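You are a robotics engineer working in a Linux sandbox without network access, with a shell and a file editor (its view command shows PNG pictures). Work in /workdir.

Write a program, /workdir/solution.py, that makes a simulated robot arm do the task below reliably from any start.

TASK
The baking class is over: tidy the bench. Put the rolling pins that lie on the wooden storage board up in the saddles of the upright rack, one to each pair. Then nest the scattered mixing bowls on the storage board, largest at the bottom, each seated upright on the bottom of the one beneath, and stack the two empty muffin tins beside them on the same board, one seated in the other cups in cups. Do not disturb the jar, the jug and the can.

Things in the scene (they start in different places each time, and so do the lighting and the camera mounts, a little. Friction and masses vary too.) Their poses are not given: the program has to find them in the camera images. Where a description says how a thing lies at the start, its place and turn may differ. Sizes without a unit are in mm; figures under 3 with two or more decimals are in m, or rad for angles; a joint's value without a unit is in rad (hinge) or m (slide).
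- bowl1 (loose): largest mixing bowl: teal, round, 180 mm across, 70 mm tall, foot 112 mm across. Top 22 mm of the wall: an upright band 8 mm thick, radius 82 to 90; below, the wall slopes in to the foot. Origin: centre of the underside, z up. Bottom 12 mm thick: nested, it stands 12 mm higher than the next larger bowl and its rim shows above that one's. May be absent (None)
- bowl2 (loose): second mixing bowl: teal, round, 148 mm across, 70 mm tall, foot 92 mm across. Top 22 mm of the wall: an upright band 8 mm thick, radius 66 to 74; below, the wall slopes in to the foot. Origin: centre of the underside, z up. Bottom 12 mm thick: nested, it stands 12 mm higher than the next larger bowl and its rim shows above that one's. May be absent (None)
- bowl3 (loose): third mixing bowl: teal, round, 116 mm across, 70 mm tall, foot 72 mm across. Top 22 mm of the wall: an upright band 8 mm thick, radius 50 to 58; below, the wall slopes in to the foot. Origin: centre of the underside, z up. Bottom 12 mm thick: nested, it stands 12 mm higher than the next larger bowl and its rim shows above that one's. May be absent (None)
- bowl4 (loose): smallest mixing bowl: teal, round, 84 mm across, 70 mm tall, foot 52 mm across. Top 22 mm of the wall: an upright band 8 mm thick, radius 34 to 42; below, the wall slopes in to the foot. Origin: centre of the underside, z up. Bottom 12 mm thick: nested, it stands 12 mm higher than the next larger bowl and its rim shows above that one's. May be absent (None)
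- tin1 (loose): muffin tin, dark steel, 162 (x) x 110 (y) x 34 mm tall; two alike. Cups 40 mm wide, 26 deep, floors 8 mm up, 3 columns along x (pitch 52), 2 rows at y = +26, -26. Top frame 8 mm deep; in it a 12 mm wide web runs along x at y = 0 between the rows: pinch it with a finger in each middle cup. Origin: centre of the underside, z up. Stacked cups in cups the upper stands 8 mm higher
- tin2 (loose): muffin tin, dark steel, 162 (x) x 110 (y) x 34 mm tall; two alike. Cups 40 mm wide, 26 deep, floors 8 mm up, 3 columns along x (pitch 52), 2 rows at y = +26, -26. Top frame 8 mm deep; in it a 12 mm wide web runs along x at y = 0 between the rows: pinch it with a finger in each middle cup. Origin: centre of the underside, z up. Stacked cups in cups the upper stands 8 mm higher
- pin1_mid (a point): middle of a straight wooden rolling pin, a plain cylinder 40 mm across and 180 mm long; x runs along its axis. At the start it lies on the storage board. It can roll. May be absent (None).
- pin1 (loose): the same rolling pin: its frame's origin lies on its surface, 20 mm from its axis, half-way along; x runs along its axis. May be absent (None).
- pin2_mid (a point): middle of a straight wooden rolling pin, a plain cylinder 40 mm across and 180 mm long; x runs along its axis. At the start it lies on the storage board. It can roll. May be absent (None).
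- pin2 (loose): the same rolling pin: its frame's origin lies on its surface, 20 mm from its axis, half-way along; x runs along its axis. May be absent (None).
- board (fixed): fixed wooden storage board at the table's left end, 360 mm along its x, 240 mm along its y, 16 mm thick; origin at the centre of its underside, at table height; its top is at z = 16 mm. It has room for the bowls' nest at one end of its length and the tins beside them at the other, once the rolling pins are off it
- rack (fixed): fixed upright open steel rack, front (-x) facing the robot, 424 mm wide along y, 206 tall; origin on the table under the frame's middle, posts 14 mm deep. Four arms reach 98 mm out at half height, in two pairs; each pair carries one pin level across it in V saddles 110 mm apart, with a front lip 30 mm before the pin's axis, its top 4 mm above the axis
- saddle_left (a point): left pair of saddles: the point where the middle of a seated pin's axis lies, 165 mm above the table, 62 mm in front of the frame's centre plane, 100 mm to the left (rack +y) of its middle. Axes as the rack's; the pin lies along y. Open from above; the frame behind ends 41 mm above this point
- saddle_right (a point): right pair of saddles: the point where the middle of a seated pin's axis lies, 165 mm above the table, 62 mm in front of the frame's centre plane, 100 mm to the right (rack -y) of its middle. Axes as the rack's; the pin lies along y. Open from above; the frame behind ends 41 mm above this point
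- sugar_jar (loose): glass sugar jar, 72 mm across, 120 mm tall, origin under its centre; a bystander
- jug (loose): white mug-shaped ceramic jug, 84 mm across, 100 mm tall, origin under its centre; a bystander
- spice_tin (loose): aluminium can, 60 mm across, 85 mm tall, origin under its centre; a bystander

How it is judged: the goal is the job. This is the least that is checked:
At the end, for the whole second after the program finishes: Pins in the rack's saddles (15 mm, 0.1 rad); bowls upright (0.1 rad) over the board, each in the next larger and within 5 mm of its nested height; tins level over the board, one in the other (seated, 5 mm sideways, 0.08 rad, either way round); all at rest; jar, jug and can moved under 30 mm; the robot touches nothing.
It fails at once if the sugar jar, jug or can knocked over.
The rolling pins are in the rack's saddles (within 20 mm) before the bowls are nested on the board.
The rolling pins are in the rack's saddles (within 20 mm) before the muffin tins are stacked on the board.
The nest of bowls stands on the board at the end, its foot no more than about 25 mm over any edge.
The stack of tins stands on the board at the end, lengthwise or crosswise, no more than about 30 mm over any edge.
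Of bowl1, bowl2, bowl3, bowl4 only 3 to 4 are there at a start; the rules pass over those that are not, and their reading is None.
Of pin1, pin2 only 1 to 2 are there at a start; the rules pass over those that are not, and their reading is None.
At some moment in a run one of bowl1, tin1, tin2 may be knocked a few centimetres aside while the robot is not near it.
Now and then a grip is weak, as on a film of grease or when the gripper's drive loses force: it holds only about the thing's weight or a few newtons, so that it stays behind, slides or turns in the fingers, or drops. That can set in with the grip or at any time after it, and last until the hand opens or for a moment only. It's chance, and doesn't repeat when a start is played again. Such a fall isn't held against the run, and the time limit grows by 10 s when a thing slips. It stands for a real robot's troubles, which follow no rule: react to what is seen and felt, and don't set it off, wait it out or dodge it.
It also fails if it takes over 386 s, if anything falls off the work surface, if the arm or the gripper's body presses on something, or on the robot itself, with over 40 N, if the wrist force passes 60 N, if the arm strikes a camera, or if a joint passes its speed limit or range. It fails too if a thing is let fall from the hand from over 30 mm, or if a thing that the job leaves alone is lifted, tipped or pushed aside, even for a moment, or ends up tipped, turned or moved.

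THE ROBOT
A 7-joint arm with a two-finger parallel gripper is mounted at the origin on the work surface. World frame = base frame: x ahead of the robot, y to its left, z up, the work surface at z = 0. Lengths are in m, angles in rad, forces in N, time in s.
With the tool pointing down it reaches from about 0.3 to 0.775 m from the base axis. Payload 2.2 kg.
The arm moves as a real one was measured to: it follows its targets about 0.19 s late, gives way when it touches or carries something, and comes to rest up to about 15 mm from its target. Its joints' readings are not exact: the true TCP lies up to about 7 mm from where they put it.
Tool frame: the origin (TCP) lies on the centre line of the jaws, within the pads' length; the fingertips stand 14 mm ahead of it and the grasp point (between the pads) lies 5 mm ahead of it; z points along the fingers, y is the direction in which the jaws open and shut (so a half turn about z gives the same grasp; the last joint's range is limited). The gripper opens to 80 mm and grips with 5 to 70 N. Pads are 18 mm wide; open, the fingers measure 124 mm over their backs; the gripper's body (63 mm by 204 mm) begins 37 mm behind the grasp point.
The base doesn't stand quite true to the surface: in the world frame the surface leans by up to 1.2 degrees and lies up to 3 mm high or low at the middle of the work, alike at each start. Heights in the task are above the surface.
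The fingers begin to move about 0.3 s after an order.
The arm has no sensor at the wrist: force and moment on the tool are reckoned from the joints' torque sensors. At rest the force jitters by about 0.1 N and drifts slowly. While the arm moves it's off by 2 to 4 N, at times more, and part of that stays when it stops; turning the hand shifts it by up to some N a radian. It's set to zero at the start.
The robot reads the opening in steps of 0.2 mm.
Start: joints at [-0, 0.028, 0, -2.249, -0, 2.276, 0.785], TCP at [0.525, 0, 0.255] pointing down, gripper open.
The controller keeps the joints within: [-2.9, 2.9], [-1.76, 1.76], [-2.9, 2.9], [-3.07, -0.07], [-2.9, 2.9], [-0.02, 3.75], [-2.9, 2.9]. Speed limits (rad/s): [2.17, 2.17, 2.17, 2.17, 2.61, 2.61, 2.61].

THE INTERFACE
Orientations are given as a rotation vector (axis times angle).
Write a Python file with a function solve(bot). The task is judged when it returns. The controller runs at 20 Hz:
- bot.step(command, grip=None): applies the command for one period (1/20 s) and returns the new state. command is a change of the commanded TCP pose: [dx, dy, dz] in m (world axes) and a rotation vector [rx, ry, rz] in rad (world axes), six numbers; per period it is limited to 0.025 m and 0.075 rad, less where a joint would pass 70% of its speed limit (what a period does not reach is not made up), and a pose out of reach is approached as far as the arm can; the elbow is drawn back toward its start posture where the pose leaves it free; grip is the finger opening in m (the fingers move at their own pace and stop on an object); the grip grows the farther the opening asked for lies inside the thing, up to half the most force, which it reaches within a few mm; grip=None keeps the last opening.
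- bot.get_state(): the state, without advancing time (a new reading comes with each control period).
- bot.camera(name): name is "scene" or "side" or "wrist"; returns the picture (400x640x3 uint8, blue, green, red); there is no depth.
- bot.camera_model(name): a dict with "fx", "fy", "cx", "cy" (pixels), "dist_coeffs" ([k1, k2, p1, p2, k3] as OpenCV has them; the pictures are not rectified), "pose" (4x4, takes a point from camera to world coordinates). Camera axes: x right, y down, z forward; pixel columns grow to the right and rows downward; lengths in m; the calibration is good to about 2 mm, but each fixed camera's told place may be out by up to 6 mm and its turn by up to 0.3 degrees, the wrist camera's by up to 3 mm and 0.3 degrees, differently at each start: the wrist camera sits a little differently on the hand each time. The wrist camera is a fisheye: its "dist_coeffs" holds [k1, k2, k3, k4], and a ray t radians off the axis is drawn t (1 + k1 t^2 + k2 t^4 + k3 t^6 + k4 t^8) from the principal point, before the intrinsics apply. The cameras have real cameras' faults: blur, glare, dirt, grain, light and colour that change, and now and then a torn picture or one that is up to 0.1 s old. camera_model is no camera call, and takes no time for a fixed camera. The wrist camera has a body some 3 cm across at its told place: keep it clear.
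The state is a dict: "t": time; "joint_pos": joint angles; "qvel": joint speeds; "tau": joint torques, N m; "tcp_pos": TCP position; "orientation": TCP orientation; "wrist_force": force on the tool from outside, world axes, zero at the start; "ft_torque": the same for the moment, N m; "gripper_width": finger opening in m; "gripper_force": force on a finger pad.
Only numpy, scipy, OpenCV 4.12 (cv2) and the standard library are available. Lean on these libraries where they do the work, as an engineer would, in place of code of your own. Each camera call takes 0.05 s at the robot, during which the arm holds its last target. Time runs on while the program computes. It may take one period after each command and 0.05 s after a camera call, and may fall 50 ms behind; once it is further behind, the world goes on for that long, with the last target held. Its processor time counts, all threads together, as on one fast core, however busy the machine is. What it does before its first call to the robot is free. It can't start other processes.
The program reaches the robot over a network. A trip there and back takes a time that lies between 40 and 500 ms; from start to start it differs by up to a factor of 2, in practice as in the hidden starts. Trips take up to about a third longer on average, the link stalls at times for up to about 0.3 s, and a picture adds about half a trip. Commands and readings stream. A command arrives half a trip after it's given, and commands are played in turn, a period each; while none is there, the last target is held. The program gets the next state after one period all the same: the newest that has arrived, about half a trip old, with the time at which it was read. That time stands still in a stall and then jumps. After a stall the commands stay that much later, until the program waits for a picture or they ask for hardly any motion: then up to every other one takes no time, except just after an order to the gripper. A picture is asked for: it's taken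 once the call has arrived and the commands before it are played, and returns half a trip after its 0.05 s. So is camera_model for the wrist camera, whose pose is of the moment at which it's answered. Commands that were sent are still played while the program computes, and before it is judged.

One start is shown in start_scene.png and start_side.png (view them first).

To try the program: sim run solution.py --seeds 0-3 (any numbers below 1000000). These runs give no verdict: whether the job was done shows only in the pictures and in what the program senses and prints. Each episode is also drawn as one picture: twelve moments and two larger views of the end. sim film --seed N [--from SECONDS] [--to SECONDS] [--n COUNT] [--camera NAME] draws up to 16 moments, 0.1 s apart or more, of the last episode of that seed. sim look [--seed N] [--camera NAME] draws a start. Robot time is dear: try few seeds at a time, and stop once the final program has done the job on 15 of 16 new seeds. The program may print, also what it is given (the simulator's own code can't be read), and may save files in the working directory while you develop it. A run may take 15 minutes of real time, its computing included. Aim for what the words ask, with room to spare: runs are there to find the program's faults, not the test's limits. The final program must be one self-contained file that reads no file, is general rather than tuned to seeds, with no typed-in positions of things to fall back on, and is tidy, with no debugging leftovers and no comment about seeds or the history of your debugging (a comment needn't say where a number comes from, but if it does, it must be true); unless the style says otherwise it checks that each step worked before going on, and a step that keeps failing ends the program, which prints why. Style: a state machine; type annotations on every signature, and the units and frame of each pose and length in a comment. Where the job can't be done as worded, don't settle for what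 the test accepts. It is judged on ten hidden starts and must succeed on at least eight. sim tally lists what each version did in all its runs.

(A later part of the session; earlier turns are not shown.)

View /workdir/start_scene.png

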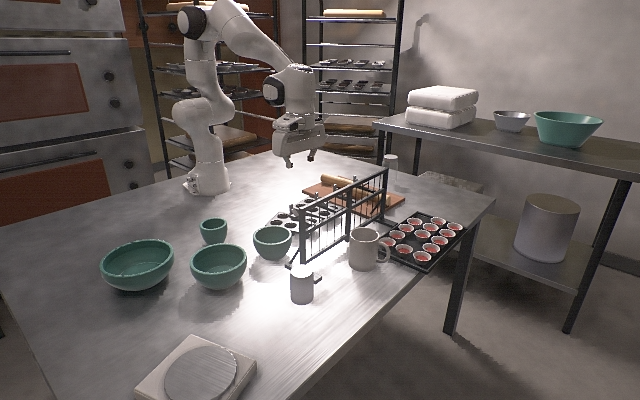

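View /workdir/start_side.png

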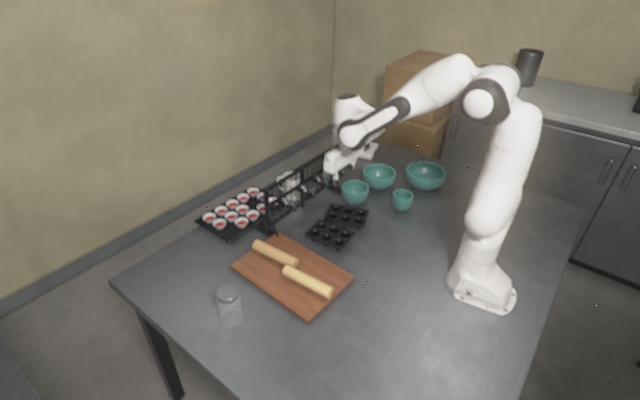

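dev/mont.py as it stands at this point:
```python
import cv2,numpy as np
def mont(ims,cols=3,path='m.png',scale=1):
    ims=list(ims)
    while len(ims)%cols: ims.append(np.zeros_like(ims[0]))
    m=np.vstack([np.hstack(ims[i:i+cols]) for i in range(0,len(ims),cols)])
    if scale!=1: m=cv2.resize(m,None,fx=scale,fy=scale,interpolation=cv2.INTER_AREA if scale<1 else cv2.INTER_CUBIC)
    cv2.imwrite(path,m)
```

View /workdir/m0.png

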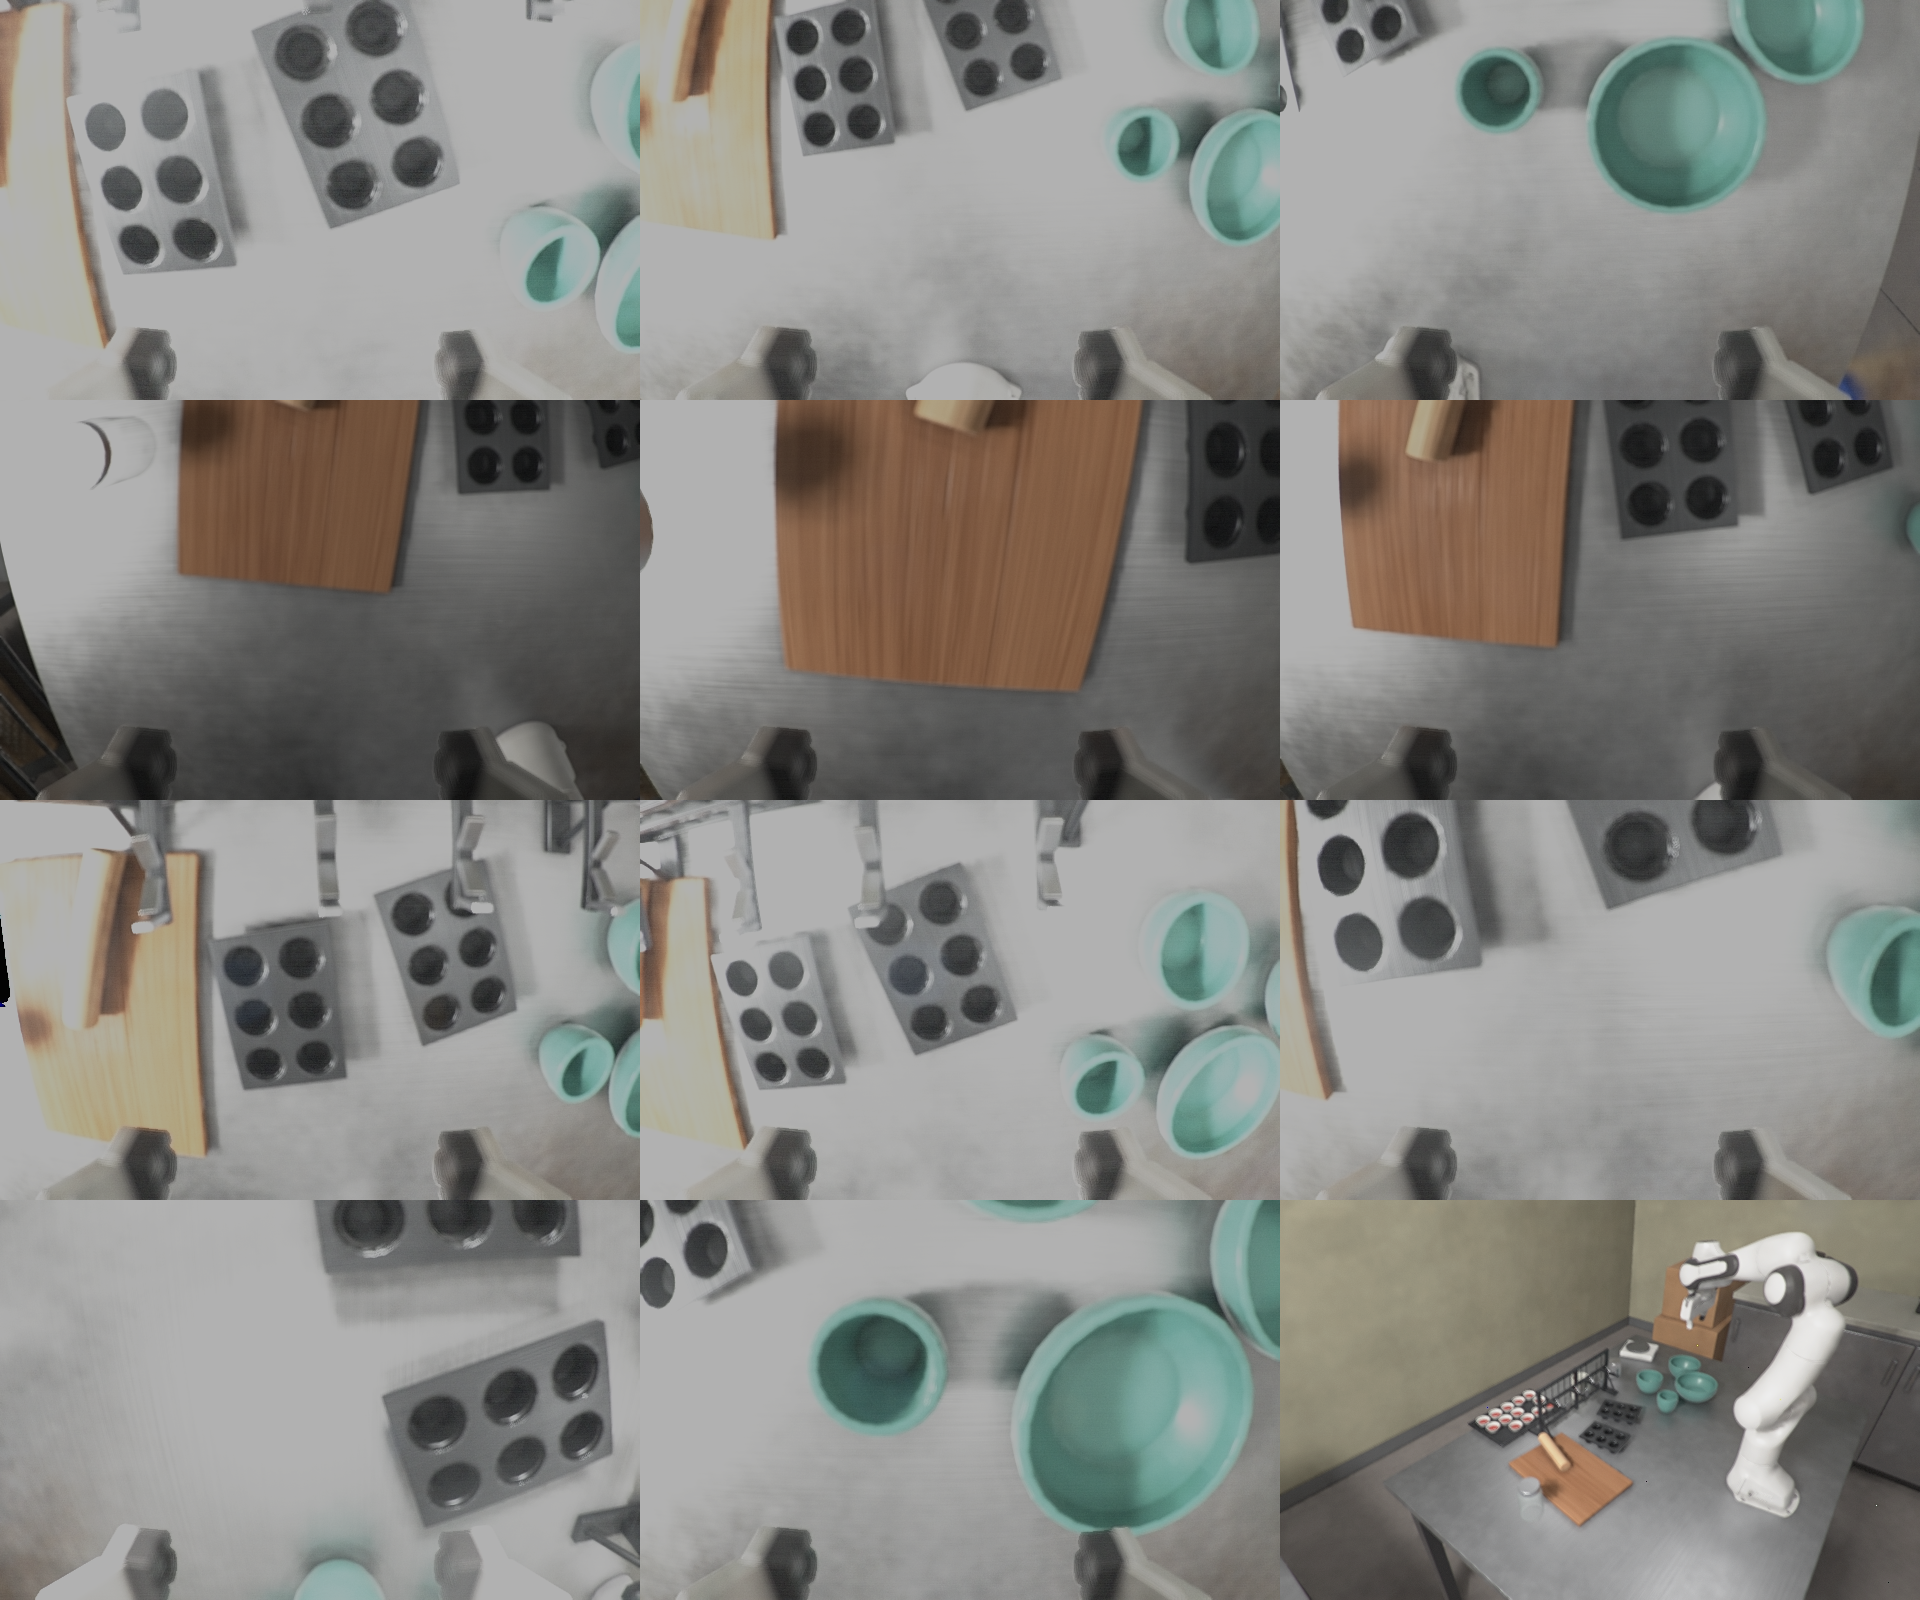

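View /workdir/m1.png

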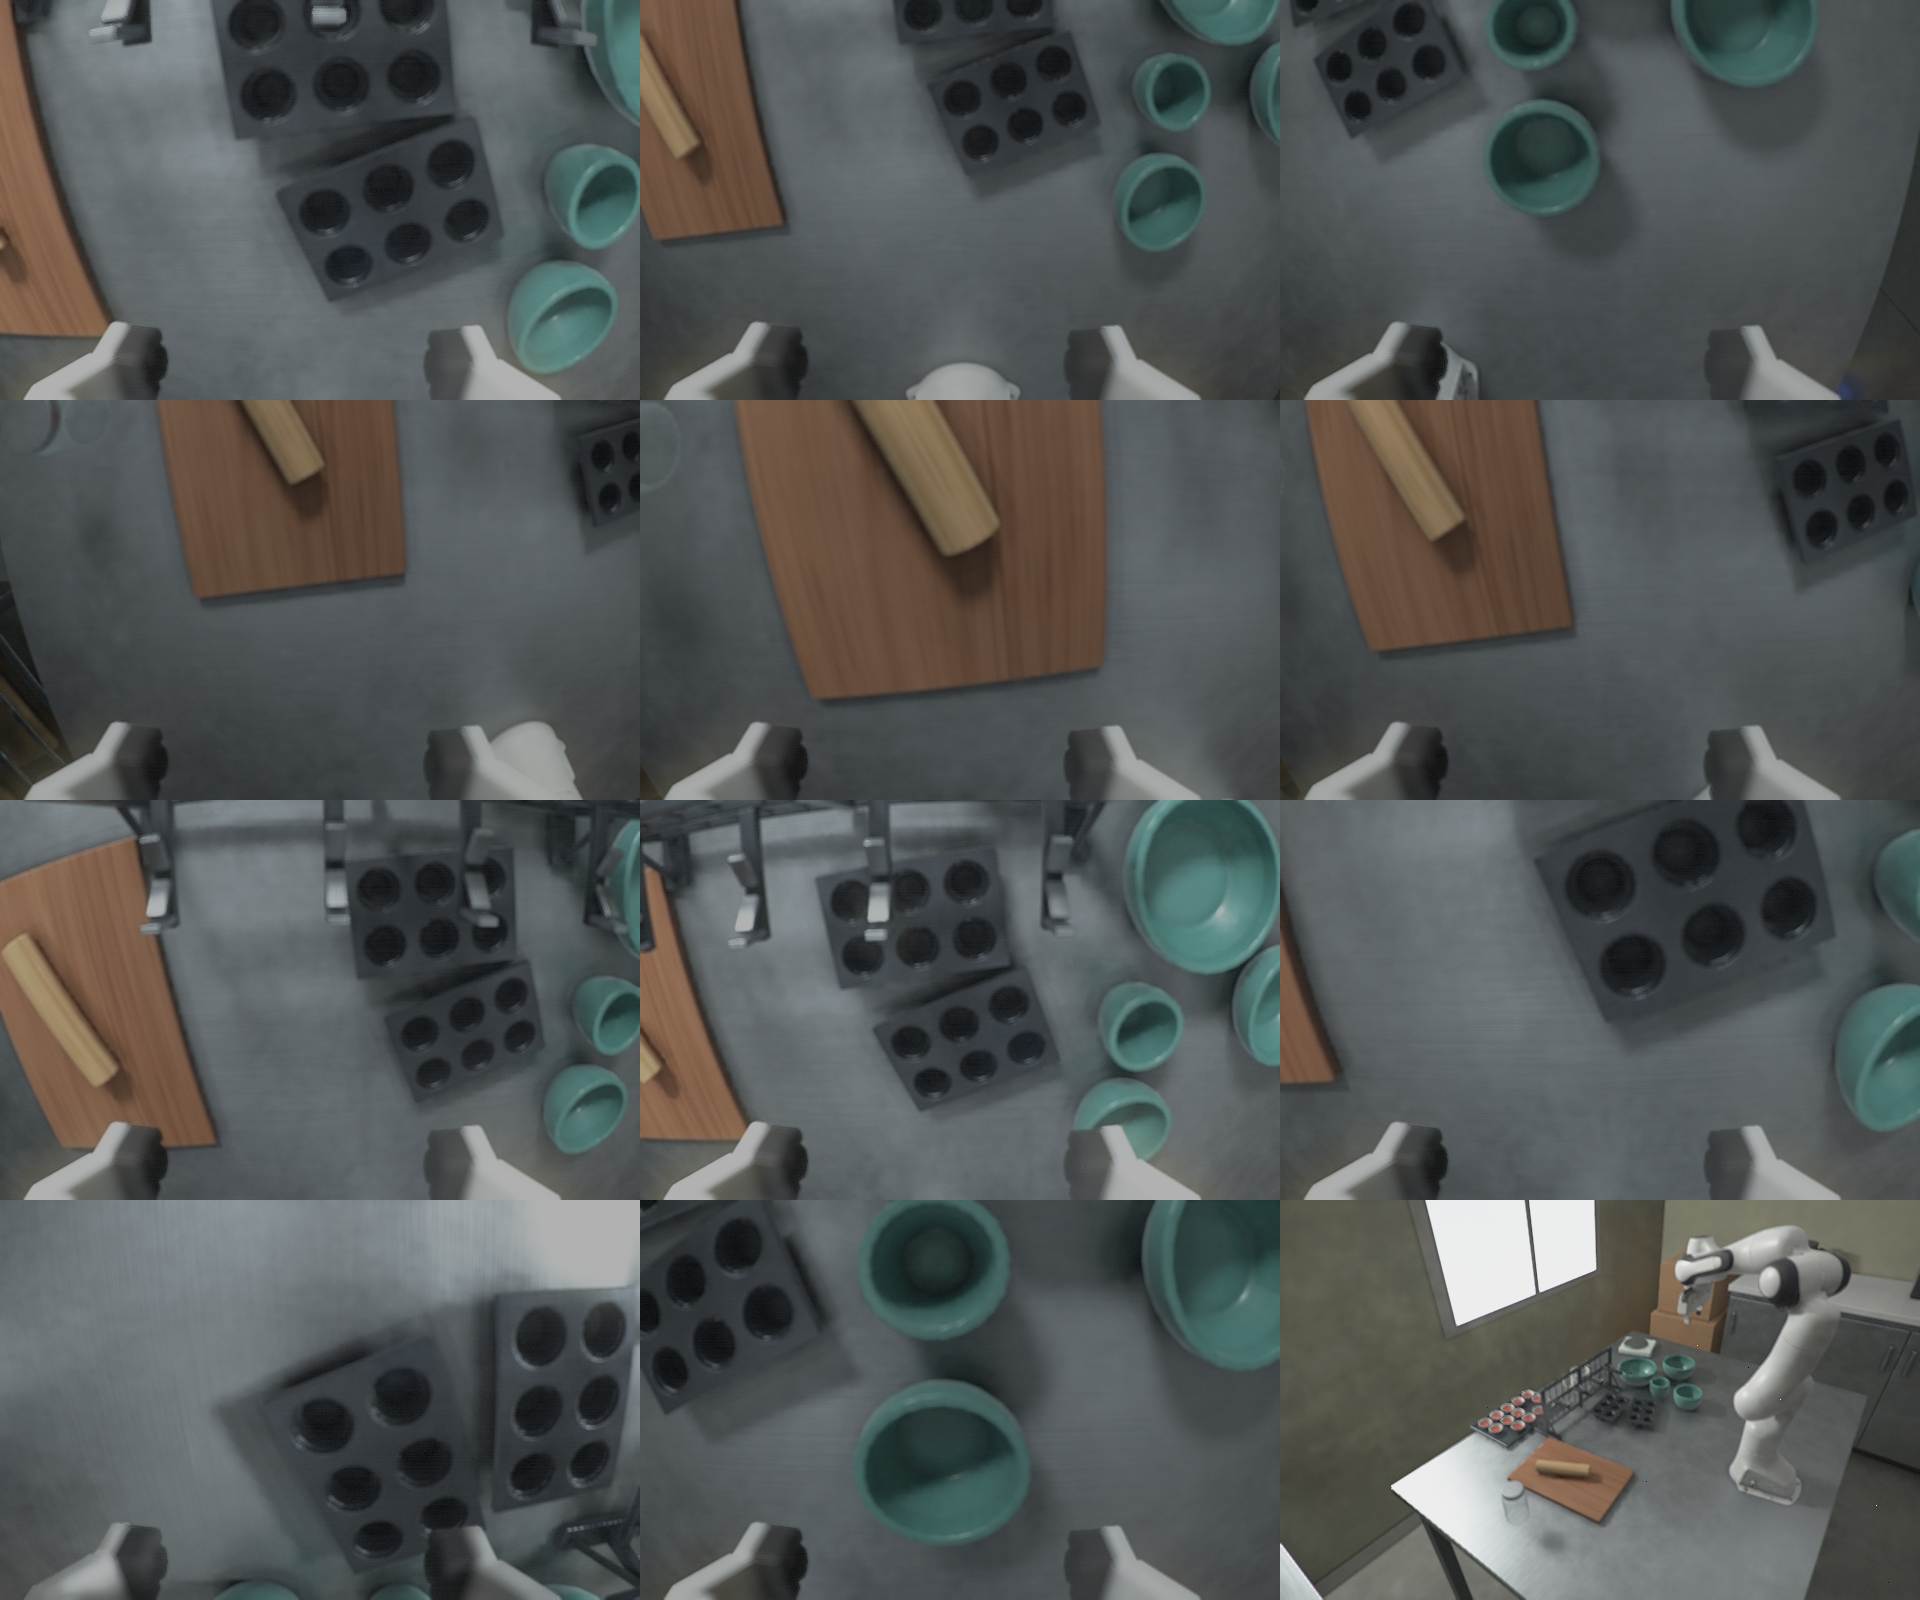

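```bash
cd /workdir; cat > dev/survey2.py <<'E'
import numpy as np, pickle, time, os
from scipy.spatial.transform import Rotation as R
def solve(bot):
    log=[];shots=[]
    s=bot.get_state()
    P=np.array(s['tcp_pos']); Q=R.from_rotvec(s['orientation'])
    def shot(c,tag):
        im=bot.camera(c); st=bot.get_state(); m=bot.camera_model(c)
        shots.append(dict(c=c,tag=tag,im=im,m=m,s=st,P=P.copy(),Q=Q.as_rotvec()))
    def go(p,yaw,pitch,v=0.35,wait=14):
        nonlocal P,Q
        p=np.array(p,float); q=R.from_euler('z',yaw)*R.from_euler('y',-pitch)*R.from_euler('x',np.pi)
        dr=(q*Q.inv()).as_rotvec(); dp=p-P
        n=int(max(np.linalg.norm(dp)/0.3,np.linalg.norm(dr)/0.8)*1.5*20)+4
        u=np.linspace(0,1,n+1); u=3*u*u-2*u**3
        for k in range(n):
            d=u[k+1]-u[k]
            st=bot.step(np.r_[dp*d,dr*d]); log.append((P+dp*u[k+1],(R.from_rotvec(dr*u[k+1])*Q).as_rotvec(),st))
        P=p;Q=q
        for k in range(wait):
            st=bot.step(np.zeros(6)); log.append((P.copy(),Q.as_rotvec(),st))
    for c in ('scene','side','wrist'): shot(c,'start')
    for i,(p,y,pt) in enumerate([((0.47,-0.28,0.42),0,0.4),((0.52,0.05,0.42),0,0.45),((0.44,0.38,0.42),0,0.4),((0.52,0.1,0.30),0,0.75),((0.52,-0.05,0.30),0,0.75)]):
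        go(p,y,pt); shot('wrist',i)
        if i in(0,2): shot('scene',i); shot('side',i)
    pickle.dump((log,shots),open(f'data/s2_{int(time.time()*1000)}.pkl','wb'))
E
for s in 0 1 2 3 4 5; do sim run dev/survey2.py --seeds $s | head -2; mv data/s2_* data/sv_$s.pkl; done
cat > dev/b.py <<'E'
import pickle,glob,numpy as np
from mont import mont
ims=[];ims2=[]
for f in sorted(glob.glob('data/sv_*')):
    log,shots=pickle.load(open(f,'rb'))
    w=[s['im'] for s in shots if s['c']=='wrist']
    ims+=[w[3],w[2],w[1]]; ims2+=[w[4]]
mont(ims[:9],3,'m0.png');mont(ims[9:],3,'m1.png');mont(ims2,3,'m.png')
E
python3 dev/b.py
```

View /workdir/m0.png

View /workdir/m1.png

View /workdir/m.png

```text
seed 0: ran (17.24 s, 0.05 s of it while the program computed)
  peaks (forces smoothed over 0.04 s; joint_speed as a share of its limit): {'wrist_N': 1.38, 'joint_speed': 0.68}
seed 1: ran (18.32 s, 0.27 s of it while the program computed)
  peaks (forces smoothed over 0.04 s; joint_speed as a share of its limit): {'wrist_N': 1.38, 'joint_speed': 0.68}
seed 2: ran (17.79 s, 0.06 s of it while the program computed)
  peaks (forces smoothed over 0.04 s; joint_speed as a share of its limit): {'wrist_N': 1.38, 'joint_speed': 0.67}
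seed 3: ran (16.64 s, 0.07 s of it while the program computed)
  peaks (forces smoothed over 0.04 s; joint_speed as a share of its limit): {'wrist_N': 1.38, 'joint_speed': 0.68}
seed 4: ran (17.05 s, 0.12 s of it while the program computed)
  peaks (forces smoothed over 0.04 s; joint_speed as a share of its limit): {'wrist_N': 1.31, 'joint_speed': 0.69}
seed 5: ran (17.07 s, 0.23 s of it while the program computed)
  peaks (forces smoothed over 0.04 s; joint_speed as a share of its limit): {'wrist_N': 1.38, 'joint_speed': 0.68}
```

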